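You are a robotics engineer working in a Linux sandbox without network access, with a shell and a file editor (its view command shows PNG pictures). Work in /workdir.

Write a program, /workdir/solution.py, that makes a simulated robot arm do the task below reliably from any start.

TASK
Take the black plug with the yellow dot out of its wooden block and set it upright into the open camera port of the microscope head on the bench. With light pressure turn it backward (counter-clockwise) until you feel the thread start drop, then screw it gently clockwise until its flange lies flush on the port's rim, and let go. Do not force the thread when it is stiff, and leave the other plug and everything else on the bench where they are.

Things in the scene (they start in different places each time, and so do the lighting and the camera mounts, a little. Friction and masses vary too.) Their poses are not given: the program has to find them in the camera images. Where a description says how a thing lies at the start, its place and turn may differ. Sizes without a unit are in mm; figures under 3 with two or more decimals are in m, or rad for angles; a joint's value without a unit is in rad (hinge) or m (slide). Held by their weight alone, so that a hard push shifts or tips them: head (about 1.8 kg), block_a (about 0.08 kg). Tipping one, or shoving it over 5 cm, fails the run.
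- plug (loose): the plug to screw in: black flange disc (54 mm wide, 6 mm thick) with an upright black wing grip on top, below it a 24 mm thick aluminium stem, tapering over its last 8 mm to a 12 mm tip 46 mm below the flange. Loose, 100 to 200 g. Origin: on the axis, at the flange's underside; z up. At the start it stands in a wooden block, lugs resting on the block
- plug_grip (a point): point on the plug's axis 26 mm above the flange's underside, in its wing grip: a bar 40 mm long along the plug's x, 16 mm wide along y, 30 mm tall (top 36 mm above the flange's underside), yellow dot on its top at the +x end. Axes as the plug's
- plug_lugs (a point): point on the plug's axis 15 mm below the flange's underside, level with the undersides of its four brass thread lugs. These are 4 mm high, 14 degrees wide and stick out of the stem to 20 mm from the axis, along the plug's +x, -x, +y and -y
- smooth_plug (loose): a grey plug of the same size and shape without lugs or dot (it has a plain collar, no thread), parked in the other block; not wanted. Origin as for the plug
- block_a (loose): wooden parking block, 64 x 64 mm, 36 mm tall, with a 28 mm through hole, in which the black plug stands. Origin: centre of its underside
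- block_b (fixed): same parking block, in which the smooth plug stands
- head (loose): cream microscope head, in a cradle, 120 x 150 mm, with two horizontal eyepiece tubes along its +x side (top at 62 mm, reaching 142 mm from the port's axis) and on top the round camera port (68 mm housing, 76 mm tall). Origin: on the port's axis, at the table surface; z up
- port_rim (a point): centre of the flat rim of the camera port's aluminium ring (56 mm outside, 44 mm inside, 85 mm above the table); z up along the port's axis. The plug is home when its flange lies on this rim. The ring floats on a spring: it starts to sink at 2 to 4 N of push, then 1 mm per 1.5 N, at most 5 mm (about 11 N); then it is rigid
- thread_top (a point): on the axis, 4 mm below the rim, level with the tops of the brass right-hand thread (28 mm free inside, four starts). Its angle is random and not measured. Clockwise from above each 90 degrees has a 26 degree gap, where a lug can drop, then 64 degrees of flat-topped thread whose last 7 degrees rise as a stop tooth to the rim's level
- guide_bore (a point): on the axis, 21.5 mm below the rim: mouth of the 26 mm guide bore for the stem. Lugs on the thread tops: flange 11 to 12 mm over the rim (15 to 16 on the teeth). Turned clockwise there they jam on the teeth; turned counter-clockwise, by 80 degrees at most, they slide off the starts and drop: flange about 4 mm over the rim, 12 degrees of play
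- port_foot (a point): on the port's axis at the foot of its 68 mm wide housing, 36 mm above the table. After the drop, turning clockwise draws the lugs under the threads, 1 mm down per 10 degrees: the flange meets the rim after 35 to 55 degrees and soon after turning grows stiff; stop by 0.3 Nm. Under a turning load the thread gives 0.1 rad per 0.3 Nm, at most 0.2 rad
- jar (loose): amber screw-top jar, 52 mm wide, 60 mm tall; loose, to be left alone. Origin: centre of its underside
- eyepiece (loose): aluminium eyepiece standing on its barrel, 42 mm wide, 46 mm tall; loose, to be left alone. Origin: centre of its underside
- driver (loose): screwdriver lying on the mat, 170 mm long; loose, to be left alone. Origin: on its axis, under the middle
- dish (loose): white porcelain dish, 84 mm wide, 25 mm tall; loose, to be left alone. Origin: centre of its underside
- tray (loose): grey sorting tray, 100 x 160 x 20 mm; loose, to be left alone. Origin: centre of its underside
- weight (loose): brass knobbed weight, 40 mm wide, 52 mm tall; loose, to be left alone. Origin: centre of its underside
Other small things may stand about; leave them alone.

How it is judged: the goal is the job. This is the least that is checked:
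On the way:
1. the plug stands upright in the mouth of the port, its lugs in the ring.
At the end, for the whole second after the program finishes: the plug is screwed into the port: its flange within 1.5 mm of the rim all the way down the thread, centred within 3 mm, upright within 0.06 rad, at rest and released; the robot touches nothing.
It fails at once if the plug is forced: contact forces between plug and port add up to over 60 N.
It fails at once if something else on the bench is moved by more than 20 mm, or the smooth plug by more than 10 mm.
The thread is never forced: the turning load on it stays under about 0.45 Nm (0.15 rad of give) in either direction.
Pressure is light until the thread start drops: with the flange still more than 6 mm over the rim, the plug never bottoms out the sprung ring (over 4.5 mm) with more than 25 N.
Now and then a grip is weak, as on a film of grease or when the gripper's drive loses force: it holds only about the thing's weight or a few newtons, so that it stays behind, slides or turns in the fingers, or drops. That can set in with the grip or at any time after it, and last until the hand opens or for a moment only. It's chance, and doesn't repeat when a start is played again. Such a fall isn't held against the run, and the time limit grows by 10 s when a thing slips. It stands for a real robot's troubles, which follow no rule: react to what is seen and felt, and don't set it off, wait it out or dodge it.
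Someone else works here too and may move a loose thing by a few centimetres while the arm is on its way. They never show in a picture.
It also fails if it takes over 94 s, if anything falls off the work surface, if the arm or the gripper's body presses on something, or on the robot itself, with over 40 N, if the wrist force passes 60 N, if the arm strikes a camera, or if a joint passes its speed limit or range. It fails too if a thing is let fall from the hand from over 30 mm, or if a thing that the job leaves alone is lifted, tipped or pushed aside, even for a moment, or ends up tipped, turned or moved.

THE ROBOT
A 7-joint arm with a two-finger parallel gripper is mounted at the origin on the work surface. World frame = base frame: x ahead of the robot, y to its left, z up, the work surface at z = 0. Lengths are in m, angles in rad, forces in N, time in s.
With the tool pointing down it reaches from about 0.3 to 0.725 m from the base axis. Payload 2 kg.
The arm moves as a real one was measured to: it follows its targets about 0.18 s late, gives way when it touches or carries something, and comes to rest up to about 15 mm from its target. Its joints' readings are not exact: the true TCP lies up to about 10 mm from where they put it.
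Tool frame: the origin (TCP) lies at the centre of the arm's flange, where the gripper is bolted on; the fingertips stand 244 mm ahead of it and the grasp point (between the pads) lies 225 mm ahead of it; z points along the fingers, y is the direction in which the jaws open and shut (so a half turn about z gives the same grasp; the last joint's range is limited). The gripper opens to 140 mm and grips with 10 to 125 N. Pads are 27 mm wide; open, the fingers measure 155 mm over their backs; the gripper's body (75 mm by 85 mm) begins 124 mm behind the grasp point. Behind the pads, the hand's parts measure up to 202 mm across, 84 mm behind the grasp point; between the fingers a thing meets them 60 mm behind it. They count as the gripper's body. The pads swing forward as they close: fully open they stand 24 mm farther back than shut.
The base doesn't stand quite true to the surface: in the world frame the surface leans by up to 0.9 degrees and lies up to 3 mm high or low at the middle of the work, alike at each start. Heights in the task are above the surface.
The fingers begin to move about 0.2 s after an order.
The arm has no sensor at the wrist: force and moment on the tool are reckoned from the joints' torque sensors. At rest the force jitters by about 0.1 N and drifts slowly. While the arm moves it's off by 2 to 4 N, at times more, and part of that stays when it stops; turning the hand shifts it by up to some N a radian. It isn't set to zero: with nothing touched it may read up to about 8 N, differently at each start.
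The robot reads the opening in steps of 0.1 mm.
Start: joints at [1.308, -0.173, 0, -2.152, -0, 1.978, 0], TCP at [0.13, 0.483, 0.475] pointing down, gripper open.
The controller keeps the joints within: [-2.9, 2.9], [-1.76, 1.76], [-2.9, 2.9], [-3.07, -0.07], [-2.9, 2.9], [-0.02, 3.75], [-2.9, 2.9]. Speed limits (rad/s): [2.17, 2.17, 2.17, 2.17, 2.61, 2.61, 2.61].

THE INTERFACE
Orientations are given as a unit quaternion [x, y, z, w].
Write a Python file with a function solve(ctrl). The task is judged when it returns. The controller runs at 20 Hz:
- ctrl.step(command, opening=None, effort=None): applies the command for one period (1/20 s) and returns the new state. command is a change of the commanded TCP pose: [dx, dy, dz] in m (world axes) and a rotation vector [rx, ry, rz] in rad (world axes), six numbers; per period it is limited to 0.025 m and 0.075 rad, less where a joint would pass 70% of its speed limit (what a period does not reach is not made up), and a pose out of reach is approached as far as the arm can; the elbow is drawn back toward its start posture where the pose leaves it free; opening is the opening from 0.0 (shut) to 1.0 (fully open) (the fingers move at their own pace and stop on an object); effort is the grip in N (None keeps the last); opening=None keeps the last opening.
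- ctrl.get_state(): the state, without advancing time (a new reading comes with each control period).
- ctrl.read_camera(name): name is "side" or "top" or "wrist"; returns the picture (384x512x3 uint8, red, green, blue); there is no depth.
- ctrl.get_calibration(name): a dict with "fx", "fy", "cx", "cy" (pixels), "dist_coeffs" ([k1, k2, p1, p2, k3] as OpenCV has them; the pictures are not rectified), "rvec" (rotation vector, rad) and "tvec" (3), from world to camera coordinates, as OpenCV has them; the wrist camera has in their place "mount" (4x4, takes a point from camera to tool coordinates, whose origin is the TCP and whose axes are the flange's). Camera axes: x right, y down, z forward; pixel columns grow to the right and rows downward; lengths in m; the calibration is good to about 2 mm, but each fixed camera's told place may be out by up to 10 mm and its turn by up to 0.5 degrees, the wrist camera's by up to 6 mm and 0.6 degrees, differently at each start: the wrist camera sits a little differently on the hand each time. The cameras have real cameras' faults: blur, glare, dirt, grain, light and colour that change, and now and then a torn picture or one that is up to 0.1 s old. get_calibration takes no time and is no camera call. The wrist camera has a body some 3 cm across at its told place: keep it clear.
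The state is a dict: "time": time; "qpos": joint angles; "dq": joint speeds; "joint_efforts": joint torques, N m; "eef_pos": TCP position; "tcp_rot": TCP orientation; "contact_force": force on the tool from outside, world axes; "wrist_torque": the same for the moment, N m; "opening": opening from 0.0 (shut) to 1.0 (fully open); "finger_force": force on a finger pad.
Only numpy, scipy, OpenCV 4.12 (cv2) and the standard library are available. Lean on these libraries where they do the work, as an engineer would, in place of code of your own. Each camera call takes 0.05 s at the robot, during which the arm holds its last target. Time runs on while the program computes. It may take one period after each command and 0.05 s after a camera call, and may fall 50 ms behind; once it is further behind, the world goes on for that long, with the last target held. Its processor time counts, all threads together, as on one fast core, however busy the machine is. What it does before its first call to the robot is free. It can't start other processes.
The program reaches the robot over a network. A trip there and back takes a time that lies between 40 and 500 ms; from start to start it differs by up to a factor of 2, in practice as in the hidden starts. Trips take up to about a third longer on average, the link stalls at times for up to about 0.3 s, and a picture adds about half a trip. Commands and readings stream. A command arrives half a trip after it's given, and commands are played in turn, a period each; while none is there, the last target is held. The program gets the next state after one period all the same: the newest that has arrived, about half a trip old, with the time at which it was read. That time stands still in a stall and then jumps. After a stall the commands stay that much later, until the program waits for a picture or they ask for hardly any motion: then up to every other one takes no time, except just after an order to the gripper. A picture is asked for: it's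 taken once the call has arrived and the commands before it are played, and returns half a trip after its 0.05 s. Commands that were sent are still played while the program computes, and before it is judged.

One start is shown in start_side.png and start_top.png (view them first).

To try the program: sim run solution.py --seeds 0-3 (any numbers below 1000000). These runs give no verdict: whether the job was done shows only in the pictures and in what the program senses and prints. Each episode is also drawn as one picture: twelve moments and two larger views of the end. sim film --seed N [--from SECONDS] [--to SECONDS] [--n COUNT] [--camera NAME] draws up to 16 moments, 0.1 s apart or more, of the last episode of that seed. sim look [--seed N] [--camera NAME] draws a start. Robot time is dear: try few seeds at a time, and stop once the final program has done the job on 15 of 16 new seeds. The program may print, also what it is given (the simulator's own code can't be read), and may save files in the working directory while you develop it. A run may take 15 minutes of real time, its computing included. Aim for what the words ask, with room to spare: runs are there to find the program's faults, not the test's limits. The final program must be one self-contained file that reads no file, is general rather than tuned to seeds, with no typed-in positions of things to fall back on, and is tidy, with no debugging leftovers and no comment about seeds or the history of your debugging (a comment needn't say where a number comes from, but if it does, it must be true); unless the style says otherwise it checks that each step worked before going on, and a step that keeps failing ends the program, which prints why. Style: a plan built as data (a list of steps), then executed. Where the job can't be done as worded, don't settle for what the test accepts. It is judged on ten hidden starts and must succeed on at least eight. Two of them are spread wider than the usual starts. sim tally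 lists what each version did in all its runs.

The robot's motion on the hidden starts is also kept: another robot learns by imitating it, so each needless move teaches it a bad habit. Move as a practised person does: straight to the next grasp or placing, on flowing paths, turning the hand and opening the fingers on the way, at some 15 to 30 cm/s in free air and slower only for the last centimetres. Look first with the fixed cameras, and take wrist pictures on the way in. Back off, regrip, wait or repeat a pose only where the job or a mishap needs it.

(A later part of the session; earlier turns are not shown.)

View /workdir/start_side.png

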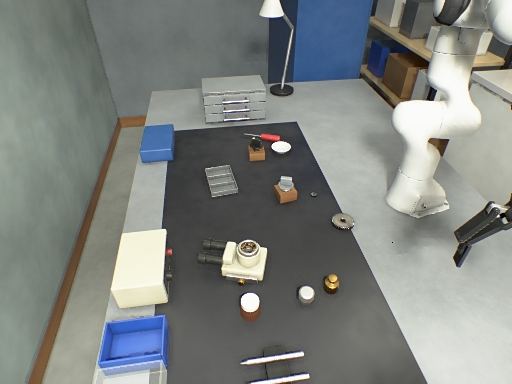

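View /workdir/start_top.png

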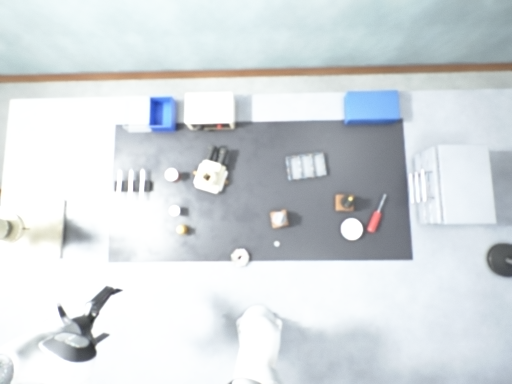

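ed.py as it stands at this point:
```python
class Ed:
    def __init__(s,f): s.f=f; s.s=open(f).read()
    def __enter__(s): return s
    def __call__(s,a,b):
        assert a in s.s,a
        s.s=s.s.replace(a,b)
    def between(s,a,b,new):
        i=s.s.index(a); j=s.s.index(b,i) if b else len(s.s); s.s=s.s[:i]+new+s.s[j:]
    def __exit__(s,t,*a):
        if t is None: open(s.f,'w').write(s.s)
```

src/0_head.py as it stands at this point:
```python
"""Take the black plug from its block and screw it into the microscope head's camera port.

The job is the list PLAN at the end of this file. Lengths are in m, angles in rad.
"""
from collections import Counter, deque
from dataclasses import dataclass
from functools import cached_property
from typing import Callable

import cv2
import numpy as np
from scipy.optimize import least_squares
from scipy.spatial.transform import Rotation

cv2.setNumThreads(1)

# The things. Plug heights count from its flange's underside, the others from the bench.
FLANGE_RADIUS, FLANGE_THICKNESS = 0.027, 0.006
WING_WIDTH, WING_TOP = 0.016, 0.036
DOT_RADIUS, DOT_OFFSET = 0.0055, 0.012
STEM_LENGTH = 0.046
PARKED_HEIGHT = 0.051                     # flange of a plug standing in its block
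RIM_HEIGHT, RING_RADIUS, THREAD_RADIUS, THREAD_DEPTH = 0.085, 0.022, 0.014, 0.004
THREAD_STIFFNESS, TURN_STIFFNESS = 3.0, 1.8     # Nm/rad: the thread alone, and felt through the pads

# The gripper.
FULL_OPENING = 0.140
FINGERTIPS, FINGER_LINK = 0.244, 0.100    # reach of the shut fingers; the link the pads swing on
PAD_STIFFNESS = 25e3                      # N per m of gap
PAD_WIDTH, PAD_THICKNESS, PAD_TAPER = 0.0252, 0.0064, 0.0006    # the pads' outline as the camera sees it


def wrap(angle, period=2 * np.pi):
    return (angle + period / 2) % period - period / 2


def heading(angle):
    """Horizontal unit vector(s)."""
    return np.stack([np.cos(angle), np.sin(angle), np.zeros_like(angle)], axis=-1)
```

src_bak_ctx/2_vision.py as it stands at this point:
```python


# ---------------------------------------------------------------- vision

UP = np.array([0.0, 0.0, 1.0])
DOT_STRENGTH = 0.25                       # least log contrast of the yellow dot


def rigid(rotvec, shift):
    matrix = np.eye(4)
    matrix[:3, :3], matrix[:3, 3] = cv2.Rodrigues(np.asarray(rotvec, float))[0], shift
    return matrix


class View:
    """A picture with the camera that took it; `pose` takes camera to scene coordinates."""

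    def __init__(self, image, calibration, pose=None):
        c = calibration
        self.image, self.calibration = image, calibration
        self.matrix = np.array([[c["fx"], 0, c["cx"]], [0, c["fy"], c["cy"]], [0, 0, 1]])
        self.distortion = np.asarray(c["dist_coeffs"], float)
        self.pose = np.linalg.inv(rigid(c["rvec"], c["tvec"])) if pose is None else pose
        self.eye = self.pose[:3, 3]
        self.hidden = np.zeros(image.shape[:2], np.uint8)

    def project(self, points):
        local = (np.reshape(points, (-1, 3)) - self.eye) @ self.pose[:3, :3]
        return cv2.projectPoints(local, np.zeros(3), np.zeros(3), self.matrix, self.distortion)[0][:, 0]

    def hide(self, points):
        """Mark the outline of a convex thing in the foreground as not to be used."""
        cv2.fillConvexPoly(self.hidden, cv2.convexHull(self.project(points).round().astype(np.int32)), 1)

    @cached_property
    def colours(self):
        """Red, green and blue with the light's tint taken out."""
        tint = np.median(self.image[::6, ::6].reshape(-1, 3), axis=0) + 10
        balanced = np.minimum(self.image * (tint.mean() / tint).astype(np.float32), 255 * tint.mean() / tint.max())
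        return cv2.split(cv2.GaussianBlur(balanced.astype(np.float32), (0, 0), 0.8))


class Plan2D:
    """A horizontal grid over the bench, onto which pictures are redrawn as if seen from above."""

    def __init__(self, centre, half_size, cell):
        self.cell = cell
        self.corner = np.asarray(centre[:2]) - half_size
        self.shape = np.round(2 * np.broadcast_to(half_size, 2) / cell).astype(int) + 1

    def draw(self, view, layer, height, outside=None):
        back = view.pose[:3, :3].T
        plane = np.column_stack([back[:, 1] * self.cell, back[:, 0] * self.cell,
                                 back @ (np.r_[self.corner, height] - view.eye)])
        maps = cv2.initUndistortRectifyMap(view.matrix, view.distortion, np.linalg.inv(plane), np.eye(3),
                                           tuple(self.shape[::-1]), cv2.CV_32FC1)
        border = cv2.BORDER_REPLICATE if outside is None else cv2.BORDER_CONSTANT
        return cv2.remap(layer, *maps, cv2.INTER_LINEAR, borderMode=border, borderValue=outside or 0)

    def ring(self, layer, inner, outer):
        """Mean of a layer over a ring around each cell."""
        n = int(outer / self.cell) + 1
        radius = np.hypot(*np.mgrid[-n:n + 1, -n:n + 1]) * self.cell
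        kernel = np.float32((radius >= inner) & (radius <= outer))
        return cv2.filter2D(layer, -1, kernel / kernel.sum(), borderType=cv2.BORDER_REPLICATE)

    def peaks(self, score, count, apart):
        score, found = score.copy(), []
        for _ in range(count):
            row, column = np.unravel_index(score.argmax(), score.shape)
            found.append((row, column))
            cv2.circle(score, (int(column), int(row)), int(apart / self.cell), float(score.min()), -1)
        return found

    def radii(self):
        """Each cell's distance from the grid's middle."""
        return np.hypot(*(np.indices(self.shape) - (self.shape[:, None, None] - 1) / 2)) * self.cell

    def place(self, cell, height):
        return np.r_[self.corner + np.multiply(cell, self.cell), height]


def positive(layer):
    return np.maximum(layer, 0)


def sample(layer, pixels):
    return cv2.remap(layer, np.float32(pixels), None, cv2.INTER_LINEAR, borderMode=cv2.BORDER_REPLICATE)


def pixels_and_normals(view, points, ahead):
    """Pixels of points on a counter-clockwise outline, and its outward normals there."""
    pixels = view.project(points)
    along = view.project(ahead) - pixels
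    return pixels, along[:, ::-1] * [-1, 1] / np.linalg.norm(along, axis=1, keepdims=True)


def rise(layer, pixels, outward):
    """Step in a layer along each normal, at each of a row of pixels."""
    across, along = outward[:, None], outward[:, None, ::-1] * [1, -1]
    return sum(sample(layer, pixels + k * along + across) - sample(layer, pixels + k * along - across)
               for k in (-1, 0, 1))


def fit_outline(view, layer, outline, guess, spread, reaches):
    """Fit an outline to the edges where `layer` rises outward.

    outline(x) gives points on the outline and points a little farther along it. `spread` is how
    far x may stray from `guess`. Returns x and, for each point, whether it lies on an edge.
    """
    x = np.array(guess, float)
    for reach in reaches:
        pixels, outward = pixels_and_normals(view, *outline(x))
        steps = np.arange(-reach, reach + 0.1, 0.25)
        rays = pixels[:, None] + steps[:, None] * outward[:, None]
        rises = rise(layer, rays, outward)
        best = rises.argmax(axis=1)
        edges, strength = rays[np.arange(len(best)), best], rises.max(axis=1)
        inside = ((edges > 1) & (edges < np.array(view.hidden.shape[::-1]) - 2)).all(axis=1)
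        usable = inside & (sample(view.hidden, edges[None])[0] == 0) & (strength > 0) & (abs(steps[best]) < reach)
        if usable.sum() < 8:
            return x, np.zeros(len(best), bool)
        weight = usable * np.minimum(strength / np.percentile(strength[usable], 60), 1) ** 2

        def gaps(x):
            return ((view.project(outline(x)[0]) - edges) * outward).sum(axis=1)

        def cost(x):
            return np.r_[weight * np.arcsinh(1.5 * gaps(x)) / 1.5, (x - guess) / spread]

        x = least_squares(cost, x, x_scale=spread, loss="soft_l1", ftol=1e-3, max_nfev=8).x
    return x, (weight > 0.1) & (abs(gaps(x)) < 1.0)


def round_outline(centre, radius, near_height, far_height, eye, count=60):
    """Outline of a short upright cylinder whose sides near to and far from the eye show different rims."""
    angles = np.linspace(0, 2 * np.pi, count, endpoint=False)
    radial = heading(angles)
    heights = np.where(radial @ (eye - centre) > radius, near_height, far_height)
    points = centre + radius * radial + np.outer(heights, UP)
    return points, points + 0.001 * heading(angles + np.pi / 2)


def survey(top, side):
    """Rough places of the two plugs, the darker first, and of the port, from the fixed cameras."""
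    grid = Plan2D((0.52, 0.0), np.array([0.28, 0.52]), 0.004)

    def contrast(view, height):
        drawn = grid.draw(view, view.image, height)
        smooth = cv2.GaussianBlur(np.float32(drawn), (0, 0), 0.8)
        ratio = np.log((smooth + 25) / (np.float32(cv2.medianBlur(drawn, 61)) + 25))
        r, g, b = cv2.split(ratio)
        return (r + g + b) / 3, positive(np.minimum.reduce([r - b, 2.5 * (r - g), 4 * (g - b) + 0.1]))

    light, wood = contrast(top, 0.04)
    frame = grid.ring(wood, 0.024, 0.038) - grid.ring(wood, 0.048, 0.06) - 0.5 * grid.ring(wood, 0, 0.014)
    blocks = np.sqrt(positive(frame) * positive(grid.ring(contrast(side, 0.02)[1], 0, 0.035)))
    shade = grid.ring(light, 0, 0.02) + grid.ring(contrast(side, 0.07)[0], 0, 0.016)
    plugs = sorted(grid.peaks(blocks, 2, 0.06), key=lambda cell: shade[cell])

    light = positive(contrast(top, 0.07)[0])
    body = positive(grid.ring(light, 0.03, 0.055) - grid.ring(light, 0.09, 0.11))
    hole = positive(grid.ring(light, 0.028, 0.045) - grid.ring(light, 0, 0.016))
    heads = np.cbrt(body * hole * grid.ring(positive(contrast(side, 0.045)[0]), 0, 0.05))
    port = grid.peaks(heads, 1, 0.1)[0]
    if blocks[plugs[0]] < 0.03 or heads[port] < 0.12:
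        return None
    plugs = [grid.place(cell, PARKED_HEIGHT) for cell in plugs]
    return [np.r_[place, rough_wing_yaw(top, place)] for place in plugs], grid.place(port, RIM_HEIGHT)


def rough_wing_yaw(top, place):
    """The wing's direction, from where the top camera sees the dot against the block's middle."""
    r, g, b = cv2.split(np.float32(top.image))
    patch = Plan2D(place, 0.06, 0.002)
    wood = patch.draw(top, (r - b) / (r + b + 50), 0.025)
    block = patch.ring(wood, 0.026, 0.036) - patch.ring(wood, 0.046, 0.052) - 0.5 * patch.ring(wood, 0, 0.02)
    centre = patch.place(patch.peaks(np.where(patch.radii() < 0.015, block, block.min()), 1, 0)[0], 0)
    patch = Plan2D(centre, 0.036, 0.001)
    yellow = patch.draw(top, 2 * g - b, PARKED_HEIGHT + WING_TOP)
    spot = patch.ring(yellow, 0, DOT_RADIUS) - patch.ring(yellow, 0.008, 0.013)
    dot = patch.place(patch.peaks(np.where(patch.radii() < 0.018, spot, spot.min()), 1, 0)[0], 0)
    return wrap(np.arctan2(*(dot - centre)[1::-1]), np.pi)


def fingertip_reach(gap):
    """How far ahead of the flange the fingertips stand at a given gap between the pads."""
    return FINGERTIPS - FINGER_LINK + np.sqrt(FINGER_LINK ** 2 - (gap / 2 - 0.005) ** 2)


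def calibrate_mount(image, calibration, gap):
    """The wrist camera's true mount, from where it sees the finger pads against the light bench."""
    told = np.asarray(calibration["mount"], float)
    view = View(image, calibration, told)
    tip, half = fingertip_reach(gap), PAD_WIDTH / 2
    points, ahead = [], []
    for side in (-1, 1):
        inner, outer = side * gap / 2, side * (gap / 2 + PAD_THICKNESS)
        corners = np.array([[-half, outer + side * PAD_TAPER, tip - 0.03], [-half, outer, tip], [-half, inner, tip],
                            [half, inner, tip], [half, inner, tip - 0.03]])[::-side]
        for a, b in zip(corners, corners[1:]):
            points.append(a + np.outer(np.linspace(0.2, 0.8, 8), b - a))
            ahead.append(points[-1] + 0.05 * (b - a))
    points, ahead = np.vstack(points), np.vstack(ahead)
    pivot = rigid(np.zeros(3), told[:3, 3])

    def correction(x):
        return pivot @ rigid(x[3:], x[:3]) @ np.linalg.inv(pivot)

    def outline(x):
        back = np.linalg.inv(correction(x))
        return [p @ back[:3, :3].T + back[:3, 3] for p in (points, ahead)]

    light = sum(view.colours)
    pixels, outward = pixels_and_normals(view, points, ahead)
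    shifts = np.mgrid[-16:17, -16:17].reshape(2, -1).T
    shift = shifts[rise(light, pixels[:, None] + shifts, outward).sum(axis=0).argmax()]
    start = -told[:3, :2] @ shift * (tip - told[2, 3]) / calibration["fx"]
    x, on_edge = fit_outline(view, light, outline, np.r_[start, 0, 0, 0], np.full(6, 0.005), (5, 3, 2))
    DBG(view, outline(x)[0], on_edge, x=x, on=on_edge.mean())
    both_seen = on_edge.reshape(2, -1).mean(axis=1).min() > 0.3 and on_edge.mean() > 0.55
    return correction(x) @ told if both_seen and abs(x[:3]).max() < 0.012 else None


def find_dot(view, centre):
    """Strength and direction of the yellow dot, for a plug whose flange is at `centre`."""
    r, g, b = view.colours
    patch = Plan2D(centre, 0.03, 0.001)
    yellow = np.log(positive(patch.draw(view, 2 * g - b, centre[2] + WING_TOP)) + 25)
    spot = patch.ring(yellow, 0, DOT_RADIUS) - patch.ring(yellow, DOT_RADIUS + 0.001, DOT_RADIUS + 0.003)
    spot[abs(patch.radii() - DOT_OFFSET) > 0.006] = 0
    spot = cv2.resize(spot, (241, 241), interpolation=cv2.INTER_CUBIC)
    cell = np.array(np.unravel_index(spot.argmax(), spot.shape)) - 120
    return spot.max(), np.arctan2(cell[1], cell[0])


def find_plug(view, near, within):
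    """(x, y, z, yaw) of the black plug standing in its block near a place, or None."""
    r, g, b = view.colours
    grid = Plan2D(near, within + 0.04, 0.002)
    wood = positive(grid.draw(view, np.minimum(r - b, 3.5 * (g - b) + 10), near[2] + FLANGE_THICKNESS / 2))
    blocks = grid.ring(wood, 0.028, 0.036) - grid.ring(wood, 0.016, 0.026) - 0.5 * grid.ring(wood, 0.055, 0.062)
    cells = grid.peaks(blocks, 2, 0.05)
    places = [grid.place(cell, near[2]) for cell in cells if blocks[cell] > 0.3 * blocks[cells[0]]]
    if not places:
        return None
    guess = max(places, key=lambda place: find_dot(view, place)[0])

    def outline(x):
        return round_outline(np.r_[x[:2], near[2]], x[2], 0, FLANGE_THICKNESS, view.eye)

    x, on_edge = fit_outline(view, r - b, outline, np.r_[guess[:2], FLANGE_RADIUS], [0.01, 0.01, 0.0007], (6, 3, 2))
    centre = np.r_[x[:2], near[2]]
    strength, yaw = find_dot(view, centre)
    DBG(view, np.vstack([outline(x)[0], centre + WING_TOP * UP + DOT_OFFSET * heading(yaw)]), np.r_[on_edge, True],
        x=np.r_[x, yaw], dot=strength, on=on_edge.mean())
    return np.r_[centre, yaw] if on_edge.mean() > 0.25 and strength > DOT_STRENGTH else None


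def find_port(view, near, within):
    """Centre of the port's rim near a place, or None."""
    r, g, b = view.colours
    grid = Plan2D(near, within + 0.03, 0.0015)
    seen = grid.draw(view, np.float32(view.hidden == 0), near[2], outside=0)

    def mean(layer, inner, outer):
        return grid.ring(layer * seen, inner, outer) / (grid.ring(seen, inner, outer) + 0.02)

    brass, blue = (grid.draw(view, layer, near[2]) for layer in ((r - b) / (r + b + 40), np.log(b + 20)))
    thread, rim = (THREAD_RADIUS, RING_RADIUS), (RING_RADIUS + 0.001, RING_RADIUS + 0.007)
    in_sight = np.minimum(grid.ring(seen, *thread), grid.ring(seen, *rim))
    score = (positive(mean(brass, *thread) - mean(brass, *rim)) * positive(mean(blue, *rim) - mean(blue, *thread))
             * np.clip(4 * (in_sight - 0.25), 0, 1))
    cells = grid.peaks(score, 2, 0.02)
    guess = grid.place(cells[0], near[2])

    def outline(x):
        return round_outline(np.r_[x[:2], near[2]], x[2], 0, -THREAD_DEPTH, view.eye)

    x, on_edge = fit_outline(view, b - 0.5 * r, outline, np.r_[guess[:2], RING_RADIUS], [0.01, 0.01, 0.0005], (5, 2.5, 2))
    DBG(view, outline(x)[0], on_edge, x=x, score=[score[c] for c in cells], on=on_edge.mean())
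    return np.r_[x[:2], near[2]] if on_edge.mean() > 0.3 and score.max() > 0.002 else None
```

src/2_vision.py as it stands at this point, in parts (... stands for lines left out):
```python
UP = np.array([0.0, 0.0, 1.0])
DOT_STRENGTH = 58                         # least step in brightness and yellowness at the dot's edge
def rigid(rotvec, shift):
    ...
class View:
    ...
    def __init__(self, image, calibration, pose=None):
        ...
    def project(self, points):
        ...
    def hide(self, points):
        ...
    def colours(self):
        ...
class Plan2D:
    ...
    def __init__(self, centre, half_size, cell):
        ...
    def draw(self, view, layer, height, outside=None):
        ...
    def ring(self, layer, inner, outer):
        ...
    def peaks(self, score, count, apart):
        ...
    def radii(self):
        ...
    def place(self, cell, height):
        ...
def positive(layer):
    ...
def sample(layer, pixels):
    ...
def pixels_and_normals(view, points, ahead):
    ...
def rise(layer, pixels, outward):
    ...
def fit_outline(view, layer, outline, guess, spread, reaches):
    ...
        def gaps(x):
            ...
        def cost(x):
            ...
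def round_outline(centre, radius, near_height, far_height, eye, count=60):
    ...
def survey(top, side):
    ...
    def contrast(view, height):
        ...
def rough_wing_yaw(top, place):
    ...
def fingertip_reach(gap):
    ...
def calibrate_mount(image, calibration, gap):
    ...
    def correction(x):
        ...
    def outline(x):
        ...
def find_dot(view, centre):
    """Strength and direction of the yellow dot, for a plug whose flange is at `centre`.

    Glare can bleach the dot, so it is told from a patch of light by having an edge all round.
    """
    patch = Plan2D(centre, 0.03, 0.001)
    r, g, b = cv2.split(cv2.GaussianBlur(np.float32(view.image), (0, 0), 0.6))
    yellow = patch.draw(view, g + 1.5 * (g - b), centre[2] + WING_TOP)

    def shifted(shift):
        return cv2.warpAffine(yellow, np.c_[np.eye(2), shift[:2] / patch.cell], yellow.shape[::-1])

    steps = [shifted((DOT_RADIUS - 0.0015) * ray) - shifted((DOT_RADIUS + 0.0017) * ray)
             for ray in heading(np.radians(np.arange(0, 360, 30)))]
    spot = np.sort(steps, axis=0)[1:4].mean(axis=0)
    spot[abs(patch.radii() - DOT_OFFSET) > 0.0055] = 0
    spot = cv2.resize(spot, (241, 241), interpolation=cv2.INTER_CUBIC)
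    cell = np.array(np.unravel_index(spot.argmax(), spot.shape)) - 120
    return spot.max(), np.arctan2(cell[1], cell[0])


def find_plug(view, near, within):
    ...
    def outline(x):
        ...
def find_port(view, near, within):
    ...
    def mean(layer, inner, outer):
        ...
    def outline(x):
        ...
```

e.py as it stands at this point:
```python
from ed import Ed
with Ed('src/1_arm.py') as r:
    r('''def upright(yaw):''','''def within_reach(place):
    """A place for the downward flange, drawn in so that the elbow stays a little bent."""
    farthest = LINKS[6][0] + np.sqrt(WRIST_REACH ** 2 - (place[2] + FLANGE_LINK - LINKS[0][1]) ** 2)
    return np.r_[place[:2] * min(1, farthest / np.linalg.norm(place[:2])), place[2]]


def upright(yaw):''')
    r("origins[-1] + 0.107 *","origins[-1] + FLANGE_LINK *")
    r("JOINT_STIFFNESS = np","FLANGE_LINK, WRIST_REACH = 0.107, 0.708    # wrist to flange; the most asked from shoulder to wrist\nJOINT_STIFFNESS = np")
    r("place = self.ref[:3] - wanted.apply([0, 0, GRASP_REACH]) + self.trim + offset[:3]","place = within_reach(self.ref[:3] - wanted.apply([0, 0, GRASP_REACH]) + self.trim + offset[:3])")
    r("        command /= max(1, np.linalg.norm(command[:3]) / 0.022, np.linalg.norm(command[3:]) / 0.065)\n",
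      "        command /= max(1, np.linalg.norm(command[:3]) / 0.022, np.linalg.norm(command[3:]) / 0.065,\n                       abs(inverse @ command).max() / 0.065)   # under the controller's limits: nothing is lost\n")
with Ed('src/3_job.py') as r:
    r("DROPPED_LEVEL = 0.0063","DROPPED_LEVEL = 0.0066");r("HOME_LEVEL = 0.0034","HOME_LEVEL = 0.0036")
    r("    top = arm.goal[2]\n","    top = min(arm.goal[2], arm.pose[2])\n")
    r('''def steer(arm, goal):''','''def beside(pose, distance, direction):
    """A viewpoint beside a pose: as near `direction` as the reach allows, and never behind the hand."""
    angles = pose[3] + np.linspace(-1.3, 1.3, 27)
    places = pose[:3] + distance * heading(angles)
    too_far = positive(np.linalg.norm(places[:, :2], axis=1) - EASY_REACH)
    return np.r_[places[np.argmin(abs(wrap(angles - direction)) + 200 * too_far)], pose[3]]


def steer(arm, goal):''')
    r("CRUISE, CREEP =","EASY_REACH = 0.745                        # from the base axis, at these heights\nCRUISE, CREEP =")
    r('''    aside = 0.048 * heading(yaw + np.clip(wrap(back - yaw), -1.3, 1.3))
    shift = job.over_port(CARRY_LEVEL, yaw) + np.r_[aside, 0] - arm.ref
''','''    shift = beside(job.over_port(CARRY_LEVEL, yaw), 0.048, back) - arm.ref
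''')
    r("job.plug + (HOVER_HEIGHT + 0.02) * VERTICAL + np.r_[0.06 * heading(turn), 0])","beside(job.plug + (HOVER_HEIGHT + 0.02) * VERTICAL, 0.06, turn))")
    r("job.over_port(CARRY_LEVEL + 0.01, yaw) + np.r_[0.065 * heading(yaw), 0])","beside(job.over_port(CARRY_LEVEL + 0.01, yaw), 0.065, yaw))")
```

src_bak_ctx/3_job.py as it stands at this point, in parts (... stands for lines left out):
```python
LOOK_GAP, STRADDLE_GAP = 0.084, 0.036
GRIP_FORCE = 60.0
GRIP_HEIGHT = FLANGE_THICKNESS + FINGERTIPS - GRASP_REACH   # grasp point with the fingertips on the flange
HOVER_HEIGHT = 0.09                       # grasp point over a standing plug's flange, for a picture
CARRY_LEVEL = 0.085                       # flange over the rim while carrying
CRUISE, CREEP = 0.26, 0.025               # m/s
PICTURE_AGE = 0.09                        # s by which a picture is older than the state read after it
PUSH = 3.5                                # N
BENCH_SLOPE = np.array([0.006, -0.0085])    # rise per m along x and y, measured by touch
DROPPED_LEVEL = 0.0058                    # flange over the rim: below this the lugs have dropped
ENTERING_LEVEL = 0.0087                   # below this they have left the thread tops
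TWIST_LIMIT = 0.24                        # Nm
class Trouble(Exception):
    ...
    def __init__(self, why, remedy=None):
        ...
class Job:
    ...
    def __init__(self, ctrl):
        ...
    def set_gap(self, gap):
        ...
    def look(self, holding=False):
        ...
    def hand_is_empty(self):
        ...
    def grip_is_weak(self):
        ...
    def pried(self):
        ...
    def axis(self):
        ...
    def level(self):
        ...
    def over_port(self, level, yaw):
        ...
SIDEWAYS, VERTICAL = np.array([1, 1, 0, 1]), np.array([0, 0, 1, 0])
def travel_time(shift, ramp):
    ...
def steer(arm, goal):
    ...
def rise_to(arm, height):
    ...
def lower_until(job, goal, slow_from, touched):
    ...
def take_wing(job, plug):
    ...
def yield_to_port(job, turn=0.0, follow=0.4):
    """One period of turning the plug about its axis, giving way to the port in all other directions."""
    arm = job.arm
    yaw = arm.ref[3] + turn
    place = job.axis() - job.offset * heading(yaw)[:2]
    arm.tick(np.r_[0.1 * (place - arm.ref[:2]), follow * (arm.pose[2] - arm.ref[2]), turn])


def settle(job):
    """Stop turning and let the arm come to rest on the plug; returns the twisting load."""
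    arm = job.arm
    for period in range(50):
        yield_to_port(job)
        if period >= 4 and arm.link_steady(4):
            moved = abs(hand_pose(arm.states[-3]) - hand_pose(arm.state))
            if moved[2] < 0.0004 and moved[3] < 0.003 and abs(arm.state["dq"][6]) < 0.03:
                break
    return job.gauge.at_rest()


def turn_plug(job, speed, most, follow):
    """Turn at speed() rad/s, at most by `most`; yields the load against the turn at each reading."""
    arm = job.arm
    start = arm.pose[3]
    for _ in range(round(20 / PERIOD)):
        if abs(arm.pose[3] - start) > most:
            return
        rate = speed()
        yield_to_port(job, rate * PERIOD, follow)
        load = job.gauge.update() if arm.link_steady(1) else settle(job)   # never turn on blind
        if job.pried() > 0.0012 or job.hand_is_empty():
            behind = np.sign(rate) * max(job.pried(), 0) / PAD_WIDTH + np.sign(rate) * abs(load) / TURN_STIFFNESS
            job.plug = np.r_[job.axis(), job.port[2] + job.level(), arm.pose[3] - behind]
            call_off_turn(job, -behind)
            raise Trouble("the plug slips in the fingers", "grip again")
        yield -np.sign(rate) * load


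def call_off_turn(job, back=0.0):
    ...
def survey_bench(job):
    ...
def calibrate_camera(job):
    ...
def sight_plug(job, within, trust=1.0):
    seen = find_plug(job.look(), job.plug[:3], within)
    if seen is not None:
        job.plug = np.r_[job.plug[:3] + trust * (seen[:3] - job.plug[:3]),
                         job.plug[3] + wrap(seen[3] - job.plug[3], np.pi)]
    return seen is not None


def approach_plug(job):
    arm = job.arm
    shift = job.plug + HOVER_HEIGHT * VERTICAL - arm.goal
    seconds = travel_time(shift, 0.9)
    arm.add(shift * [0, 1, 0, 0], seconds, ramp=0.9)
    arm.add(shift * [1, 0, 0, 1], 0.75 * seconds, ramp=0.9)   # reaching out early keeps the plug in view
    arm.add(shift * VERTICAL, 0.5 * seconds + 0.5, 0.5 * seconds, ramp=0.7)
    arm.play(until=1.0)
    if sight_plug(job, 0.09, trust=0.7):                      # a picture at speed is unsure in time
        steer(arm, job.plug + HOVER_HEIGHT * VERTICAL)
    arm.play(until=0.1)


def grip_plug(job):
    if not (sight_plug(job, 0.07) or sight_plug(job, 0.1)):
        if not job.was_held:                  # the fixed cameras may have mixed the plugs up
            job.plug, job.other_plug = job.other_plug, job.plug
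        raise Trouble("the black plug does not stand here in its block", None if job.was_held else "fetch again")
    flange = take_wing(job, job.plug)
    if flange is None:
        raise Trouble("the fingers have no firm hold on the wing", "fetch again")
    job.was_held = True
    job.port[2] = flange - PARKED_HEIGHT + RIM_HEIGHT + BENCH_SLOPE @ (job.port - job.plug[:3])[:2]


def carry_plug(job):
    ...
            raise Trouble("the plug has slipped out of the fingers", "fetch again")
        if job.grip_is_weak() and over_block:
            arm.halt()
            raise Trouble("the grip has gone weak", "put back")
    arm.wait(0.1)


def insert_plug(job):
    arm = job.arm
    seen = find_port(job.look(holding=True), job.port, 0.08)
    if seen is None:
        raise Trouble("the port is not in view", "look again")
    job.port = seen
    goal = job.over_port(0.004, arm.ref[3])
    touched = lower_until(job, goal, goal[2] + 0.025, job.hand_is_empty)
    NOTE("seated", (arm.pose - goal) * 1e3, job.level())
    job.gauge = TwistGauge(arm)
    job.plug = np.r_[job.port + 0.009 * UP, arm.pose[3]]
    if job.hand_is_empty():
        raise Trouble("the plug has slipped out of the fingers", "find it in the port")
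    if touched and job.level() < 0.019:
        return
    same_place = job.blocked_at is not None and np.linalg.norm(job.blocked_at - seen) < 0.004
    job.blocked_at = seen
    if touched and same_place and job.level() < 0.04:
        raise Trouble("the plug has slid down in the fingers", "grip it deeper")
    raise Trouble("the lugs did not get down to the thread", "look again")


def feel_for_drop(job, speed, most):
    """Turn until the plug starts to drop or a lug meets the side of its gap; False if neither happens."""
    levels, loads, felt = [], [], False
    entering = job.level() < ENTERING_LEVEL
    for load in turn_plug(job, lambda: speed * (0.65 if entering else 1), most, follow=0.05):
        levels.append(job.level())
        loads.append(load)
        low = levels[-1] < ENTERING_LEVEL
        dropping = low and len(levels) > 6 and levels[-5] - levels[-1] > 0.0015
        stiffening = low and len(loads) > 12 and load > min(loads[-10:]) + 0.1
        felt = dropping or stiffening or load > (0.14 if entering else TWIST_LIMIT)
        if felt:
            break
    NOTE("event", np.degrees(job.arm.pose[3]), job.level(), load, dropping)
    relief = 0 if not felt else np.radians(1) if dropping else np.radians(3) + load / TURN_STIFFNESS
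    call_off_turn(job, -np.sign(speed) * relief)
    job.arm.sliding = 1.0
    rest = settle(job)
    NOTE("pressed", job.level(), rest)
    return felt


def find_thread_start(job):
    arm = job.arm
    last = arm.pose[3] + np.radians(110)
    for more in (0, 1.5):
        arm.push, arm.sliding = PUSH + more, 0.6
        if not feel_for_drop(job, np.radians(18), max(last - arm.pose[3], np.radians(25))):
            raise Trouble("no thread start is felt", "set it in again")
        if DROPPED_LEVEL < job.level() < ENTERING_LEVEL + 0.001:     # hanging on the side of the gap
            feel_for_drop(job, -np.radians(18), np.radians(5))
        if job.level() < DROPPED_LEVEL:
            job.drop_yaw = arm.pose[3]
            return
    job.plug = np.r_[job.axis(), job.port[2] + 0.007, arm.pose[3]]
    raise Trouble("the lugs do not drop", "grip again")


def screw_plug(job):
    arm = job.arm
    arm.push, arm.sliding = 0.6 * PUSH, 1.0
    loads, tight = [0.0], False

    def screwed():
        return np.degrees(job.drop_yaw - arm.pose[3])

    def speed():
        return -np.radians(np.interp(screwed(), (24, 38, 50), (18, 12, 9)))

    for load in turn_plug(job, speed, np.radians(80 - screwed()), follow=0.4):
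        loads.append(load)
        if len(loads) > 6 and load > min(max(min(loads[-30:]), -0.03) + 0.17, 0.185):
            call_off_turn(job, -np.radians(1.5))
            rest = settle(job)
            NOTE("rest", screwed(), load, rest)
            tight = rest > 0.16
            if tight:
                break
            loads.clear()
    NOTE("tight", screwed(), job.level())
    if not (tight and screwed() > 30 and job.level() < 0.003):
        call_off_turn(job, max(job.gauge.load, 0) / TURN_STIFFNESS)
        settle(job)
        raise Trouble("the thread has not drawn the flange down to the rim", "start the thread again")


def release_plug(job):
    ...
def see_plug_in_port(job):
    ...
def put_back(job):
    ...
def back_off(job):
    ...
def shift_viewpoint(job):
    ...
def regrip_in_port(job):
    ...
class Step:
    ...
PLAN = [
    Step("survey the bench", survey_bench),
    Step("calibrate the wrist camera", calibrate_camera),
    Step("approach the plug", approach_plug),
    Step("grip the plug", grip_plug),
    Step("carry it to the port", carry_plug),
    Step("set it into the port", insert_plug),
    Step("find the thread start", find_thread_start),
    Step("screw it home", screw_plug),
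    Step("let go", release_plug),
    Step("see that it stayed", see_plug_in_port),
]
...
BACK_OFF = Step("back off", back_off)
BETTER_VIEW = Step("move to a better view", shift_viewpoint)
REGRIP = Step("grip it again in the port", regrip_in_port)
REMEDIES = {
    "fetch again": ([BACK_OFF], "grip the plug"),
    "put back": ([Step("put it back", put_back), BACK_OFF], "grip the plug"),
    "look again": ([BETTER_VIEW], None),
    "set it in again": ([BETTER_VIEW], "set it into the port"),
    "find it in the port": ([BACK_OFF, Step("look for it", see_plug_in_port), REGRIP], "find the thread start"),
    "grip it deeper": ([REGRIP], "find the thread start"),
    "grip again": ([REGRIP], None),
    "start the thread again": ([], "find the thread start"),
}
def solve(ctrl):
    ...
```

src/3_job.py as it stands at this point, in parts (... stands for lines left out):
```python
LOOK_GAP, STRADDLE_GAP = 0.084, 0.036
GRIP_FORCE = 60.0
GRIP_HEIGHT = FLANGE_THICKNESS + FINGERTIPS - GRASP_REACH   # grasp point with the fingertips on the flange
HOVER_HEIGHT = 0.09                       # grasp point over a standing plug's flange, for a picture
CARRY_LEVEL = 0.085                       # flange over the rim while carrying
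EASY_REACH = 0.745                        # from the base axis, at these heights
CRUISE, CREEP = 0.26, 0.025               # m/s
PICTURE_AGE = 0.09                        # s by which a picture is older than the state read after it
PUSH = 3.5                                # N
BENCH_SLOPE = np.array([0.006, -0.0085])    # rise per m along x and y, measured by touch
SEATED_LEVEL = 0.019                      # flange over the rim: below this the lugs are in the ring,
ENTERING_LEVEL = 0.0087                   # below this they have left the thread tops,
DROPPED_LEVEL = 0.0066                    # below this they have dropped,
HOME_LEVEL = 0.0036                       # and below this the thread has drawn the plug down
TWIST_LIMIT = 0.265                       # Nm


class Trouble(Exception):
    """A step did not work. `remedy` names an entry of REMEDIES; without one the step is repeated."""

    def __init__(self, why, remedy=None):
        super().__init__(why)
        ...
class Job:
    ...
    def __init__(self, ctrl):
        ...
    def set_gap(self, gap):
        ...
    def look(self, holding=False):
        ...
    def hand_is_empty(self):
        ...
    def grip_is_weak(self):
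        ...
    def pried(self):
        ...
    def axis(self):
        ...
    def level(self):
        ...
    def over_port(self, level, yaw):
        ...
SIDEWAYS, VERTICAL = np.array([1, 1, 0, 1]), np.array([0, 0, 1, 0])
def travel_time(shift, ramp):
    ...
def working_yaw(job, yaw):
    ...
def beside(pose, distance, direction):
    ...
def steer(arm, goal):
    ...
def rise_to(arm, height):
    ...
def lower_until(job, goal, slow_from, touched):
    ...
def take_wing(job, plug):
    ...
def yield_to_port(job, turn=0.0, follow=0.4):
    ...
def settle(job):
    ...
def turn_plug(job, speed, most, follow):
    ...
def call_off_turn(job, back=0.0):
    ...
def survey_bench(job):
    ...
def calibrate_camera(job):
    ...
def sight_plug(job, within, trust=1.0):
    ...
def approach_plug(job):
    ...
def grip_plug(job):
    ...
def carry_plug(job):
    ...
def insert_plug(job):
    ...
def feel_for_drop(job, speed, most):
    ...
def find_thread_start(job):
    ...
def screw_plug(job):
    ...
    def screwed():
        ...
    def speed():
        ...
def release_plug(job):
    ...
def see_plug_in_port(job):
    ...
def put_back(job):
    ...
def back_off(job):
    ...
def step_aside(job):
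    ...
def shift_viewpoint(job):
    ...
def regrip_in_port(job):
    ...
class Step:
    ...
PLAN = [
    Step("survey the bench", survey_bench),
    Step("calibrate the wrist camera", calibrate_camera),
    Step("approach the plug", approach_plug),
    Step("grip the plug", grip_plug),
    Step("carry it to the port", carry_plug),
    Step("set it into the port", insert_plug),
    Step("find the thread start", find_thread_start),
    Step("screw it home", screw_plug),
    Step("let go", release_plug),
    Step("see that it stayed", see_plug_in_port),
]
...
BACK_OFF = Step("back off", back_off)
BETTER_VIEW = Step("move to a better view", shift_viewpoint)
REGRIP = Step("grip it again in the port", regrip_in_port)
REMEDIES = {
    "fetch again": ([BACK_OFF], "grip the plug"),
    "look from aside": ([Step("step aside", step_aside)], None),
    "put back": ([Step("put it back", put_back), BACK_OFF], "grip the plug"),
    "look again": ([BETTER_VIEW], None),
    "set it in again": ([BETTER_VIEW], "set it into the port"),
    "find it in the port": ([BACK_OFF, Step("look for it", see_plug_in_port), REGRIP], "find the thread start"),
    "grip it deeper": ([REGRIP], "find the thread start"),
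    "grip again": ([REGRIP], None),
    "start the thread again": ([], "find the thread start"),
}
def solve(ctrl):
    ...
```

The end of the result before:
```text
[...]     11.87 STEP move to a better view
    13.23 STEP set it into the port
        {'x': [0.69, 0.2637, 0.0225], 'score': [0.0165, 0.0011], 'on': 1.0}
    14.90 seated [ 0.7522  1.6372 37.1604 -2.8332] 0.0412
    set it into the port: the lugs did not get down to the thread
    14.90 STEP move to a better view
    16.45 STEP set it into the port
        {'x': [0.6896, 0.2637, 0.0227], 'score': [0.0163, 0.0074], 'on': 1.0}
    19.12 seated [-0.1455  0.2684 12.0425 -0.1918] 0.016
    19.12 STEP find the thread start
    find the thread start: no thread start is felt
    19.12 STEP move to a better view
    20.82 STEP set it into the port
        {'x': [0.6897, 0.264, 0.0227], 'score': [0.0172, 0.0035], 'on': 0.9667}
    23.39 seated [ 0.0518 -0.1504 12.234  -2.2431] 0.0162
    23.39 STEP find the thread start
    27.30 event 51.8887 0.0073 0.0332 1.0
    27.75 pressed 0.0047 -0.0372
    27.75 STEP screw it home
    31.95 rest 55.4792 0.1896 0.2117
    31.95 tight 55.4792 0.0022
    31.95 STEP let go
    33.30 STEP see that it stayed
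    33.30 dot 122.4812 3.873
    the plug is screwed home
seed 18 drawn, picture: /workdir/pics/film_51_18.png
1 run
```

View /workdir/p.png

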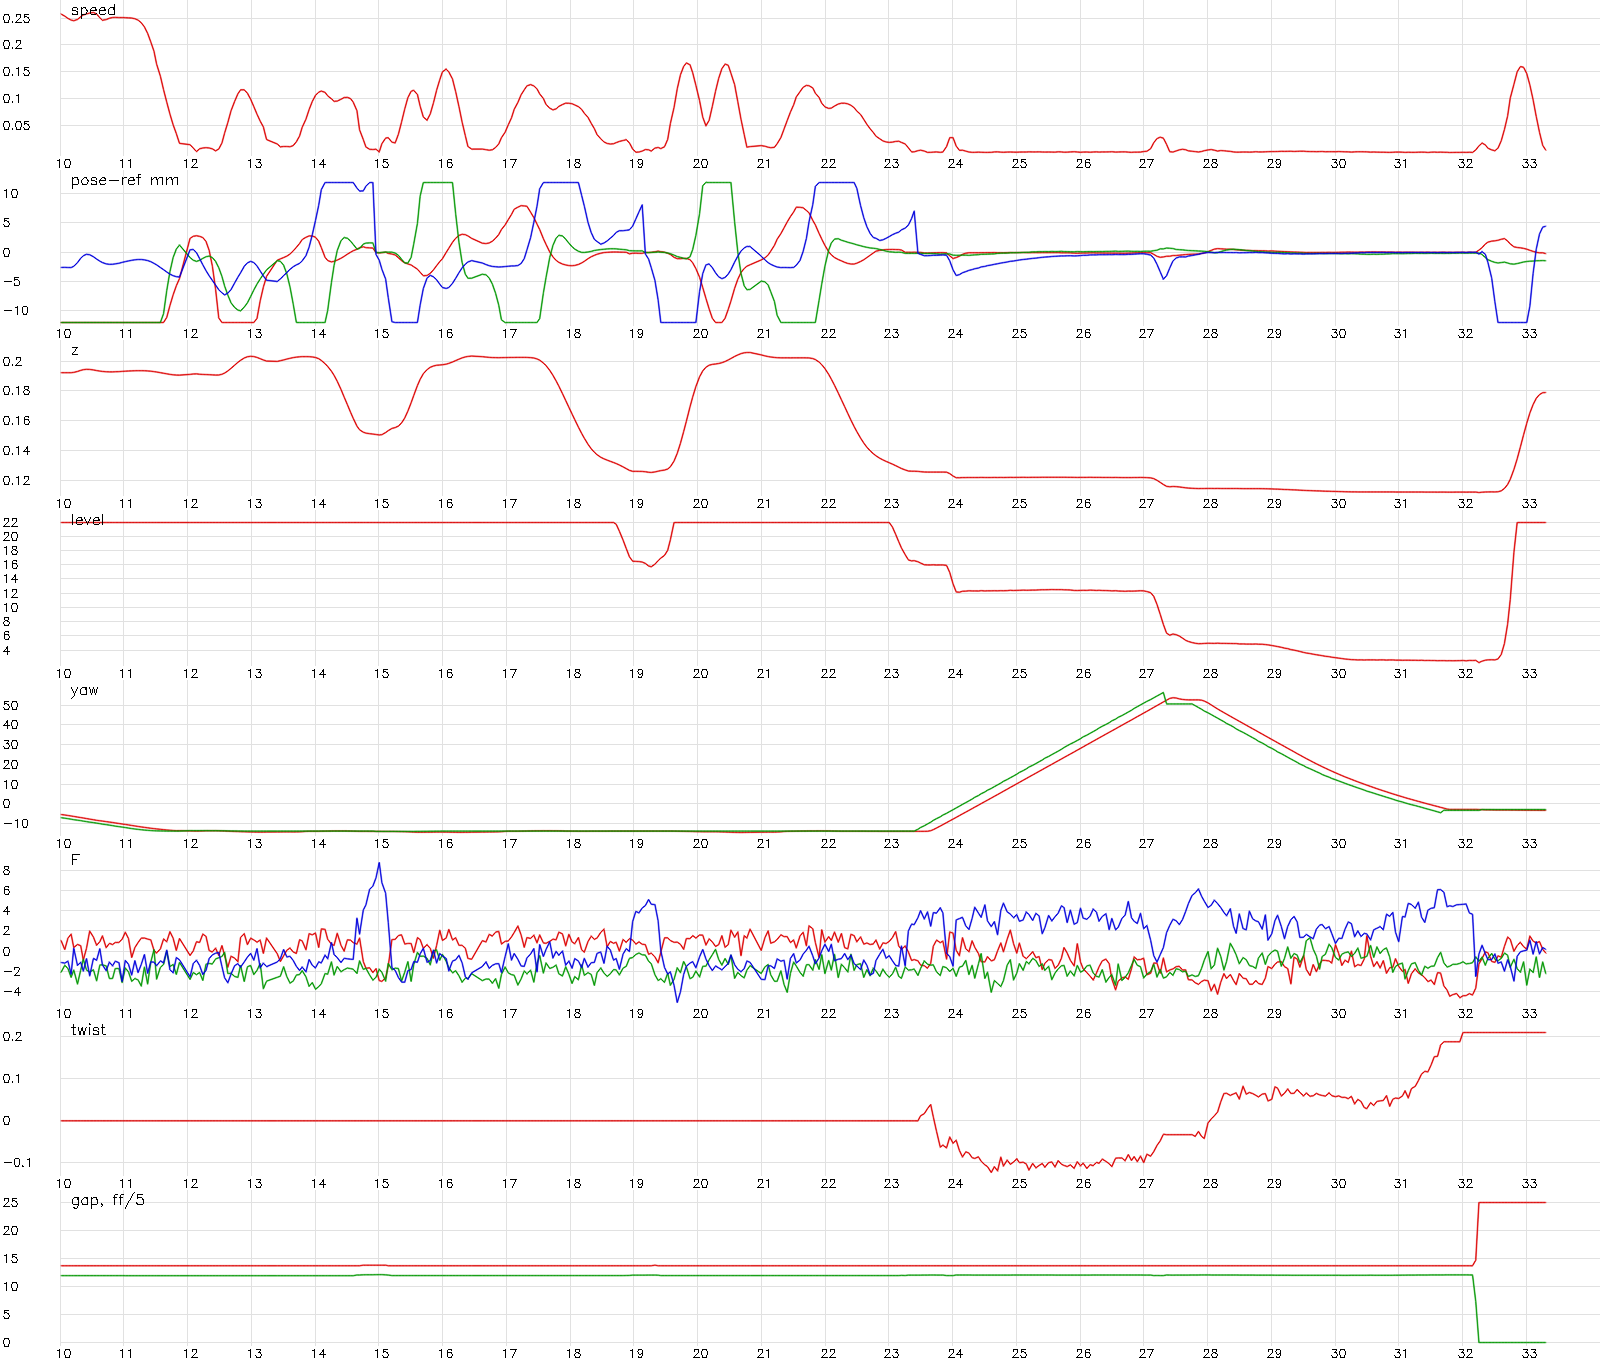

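```bash
cd /workdir; cat > e.py <<'E'
from ed import Ed
with Ed('src/0_head.py') as r:
    r("STEM_LENGTH = 0.046\n","")
with Ed('src/2_vision.py') as r:
    r("""    cells = grid.peaks(score, 2, 0.02)
    guess = grid.place(cells[0], near[2])
""","""    guess = grid.place(grid.peaks(score, 1, 0)[0], near[2])
""")
    r("score=[score[c] for c in cells]","score=score.max()")
    r("""    x, on_edge = fit_outline(view, b - 0.5 * r, outline, np.r_[guess[:2], RING_RADIUS], [0.01, 0.01, 0.0005], (5, 2.5, 2))
""","""    start = np.r_[guess[:2], RING_RADIUS]
    x, on_edge = fit_outline(view, b - 0.5 * r, outline, start, [0.01, 0.01, 0.0005], (5, 2.5, 2))
""")
    r("""    x, on_edge = fit_outline(view, r - b, outline, np.r_[guess[:2], FLANGE_RADIUS], [0.01, 0.01, 0.0007], (6, 3, 2))
""","""    start = np.r_[guess[:2], FLANGE_RADIUS]
    x, on_edge = fit_outline(view, r - b, outline, start, [0.01, 0.01, 0.0007], (6, 3, 2))
""")
    r("    r, g, b = cv2.split(cv2.GaussianBlur(np.float32(view.image), (0, 0), 0.6))","    _, g, b = cv2.split(cv2.GaussianBlur(np.float32(view.image), (0, 0), 0.6))")
    r("Plan2D","Grid")
with Ed('src/3_job.py') as r:
    r('''    rest = settle(job)
    NOTE("pressed", job.level(), rest)''','''    settle(job)
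    NOTE("pressed", job.level(), job.gauge.load)''')
    r('''            rest = settle(job)
            NOTE("rest", screwed(), load, rest)
            tight = rest > 0.16
''','''            tight = settle(job) > TIGHT_TWIST
            NOTE("rest", screwed(), load, job.gauge.load)
''')
    r("TWIST_LIMIT = 0.265                       # Nm\n","TWIST_LIMIT, TIGHT_TWIST = 0.265, 0.16    # Nm: the most when feeling backward; the least of a tight plug\n")
    r('''def find_thread_start(job):
''','''def find_thread_start(job):
    """Turn backward under a light push until the lugs have dropped into their gaps."""
''')
    r('''def screw_plug(job):
''','''def screw_plug(job):
    """Turn clockwise, ever more slowly, until the thread grows stiff with the flange on the rim."""
''')
    r('''def insert_plug(job):
''','''def insert_plug(job):
    """Sight the port and lower the plug until its lugs rest on the thread."""
''')
    r('''def approach_plug(job):
''','''def approach_plug(job):
    """Swing over to the plug, correcting the path by a picture on the way."""
''')
    r('''def grip_plug(job):
''','''def grip_plug(job):
    """Check the dot and take the wing. The flange's height, as felt, also gives the rim's."""
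''')
    r("            behind = np.sign(rate) * max(job.pried(), 0) / PAD_WIDTH + np.sign(rate) * abs(load) / TURN_STIFFNESS","            behind = np.sign(rate) * (max(job.pried(), 0) / PAD_WIDTH + abs(load) / TURN_STIFFNESS)")
E
python3 e.py
cat > build.py <<'E'
import ast,glob
s=''.join(open(f).read() for f in sorted(glob.glob('src/*.py')));L=s.split('\n');drop=set()
for n in ast.walk(ast.parse(s)):
    if isinstance(n,ast.Expr) and isinstance(n.value,ast.Call) and getattr(n.value.func,'id','') in('NOTE','DBG'): drop|=set(range(n.lineno-1,n.end_lineno))
open('solution.py','w').write('\n'.join(l for i,l in enumerate(L) if i not in drop))
E
python3 build.py; python3 -m pyflakes solution.py; awk 'length>120{print FILENAME":"FNR": "length}' solution.py; grep -n -i -e NOTE -e DBG -e seed solution.py; wc -l solution.py
python3 - <<'E'
import re,ast
s=open('/workdir/solution.py').read()
for n in sorted({x.id for x in ast.walk(ast.parse(s)) if isinstance(x,ast.Name)}|{x.name for x in ast.walk(ast.parse(s)) if isinstance(x,ast.FunctionDef)}|{x.attr for x in ast.walk(ast.parse(s)) if isinstance(x,ast.Attribute) and isinstance(x.ctx,ast.Store)}):
    if len(re.findall(r'\b'+n+r'\b',s))==1 and n not in dir(__builtins__): print(n)
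E
grep -n "calibration" solution.py | head -20
sim run solution.py --seeds 100-103
```

```text
1068 solution.py
284:    def __init__(self, image, calibration, pose=None):
285:        c = calibration
286:        self.image, self.calibration = image, calibration
457:def calibrate_mount(image, calibration, gap):
459:    told = np.asarray(calibration["mount"], float)
460:    view = View(image, calibration, told)
484:    start = -told[:3, :2] @ shift * (tip - told[2, 3]) / calibration["fx"]
589:        self.calibration = ctrl.get_calibration("wrist")
611:        view = View(image, self.calibration, tool @ self.mount)
784:    found = survey(*(View(job.ctrl.read_camera(name), job.ctrl.get_calibration(name)) for name in ("top", "side")))
796:    job.mount = calibrate_mount(job.ctrl.read_camera("wrist"), job.calibration, job.arm.gap)
seed 100: ran (24.64 s, 0.06 s of it while the program computed)
  peaks (forces smoothed over 0.04 s; joint_speed as a share of its limit): {'wrist_N': 7.85, 'joint_speed': 0.23}
  printed:
    the plug is screwed home
seed 101: ran (24.32 s, 0.06 s of it while the program computed)
  peaks (forces smoothed over 0.04 s; joint_speed as a share of its limit): {'wrist_N': 5.35, 'joint_speed': 0.46}
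  printed:
    the plug is screwed home
seed 102: ran (22.52 s, 0.06 s of it while the program computed)
  peaks (forces smoothed over 0.04 s; joint_speed as a share of its limit): {'wrist_N': 7.66, 'joint_speed': 0.25}; upsets: ['head was moved 26 mm at 3.2 s']
  printed:
    the plug is screwed home
seed 103: ran (22.4 s, 0.05 s of it while the program computed)
  peaks (forces smoothed over 0.04 s; joint_speed as a share of its limit): {'wrist_N': 5.58, 'joint_speed': 0.26}; upsets: ['head was moved 18 mm at 3.0 s']
  printed:
    the plug is screwed home
seed 100 drawn, picture: /workdir/pics/film_55_100.png
seed 101 drawn, picture: /workdir/pics/film_55_101.png
seed 102 drawn, picture: /workdir/pics/film_55_102.png
seed 103 drawn, picture: /workdir/pics/film_55_103.png
4 run
```

View /workdir/pics/film_55_100.png

```bash
cd /workdir; sim film --seed 101 --from 20 --to 25 --n 6 --camera side; sim tally | tail -12
```

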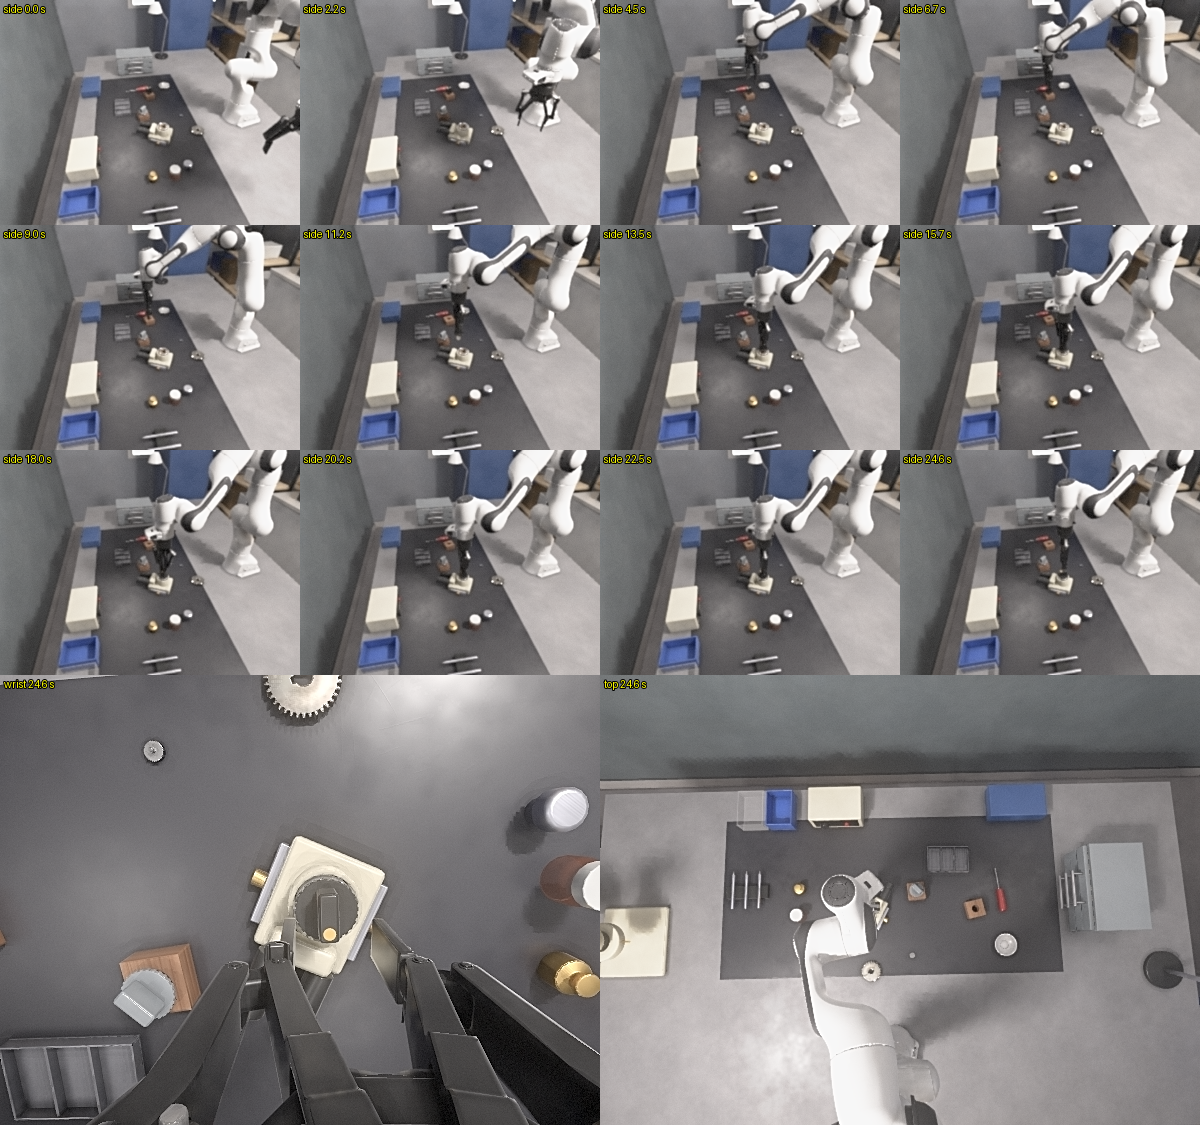

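```text
picture: /workdir/pics/part_0_101.png
version 7, dev.py: 4 runs, on seeds 4-7; peak wrist force 8 N, highest fall 0 mm, largest shift of a thing to be left alone 1 mm
version 8, dev.py: 2 runs, on seeds 4-5; peak wrist force 7 N, highest fall 0 mm, largest shift of a thing to be left alone 1 mm
version 9, dev.py: 4 runs, on seeds 4-7; peak wrist force 8 N, highest fall 0 mm, largest shift of a thing to be left alone 1 mm
version 10, dev.py: 6 runs, on seeds 6-11; peak wrist force 9 N, highest fall 0 mm, largest shift of a thing to be left alone 0 mm
version 11, dev.py: 6 runs, on seeds 6-11; peak wrist force 9 N, highest fall 0 mm, largest shift of a thing to be left alone 1 mm
version 12, dev.py: 8 runs, on seeds 7-14; peak wrist force 14 N, highest fall 0 mm, largest shift of a thing to be left alone 1 mm
version 13, dev.py: 4 runs, on seeds 12,15-17; peak wrist force 10 N, highest fall 0 mm, largest shift of a thing to be left alone 383 mm
version 14, dev.py: 1 runs, on seeds 15; peak wrist force 7 N, highest fall 0 mm, largest shift of a thing to be left alone 0 mm
version 15, dev_inject.py: 1 runs, on seeds 18; peak wrist force 9 N, highest fall 0 mm, largest shift of a thing to be left alone 1 mm
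version 16, dev_inject.py: 1 runs, on seeds 19; peak wrist force 8 N, highest fall 0 mm, largest shift of a thing to be left alone 1 mm
version 17, dev_inject.py: 1 runs, on seeds 18; peak wrist force 8 N, highest fall 0 mm, largest shift of a thing to be left alone 0 mm
version 18, solution.py as it stands: 4 runs, on seeds 100-103; peak wrist force 8 N, highest fall 0 mm, largest shift of a thing to be left alone 0 mm
```

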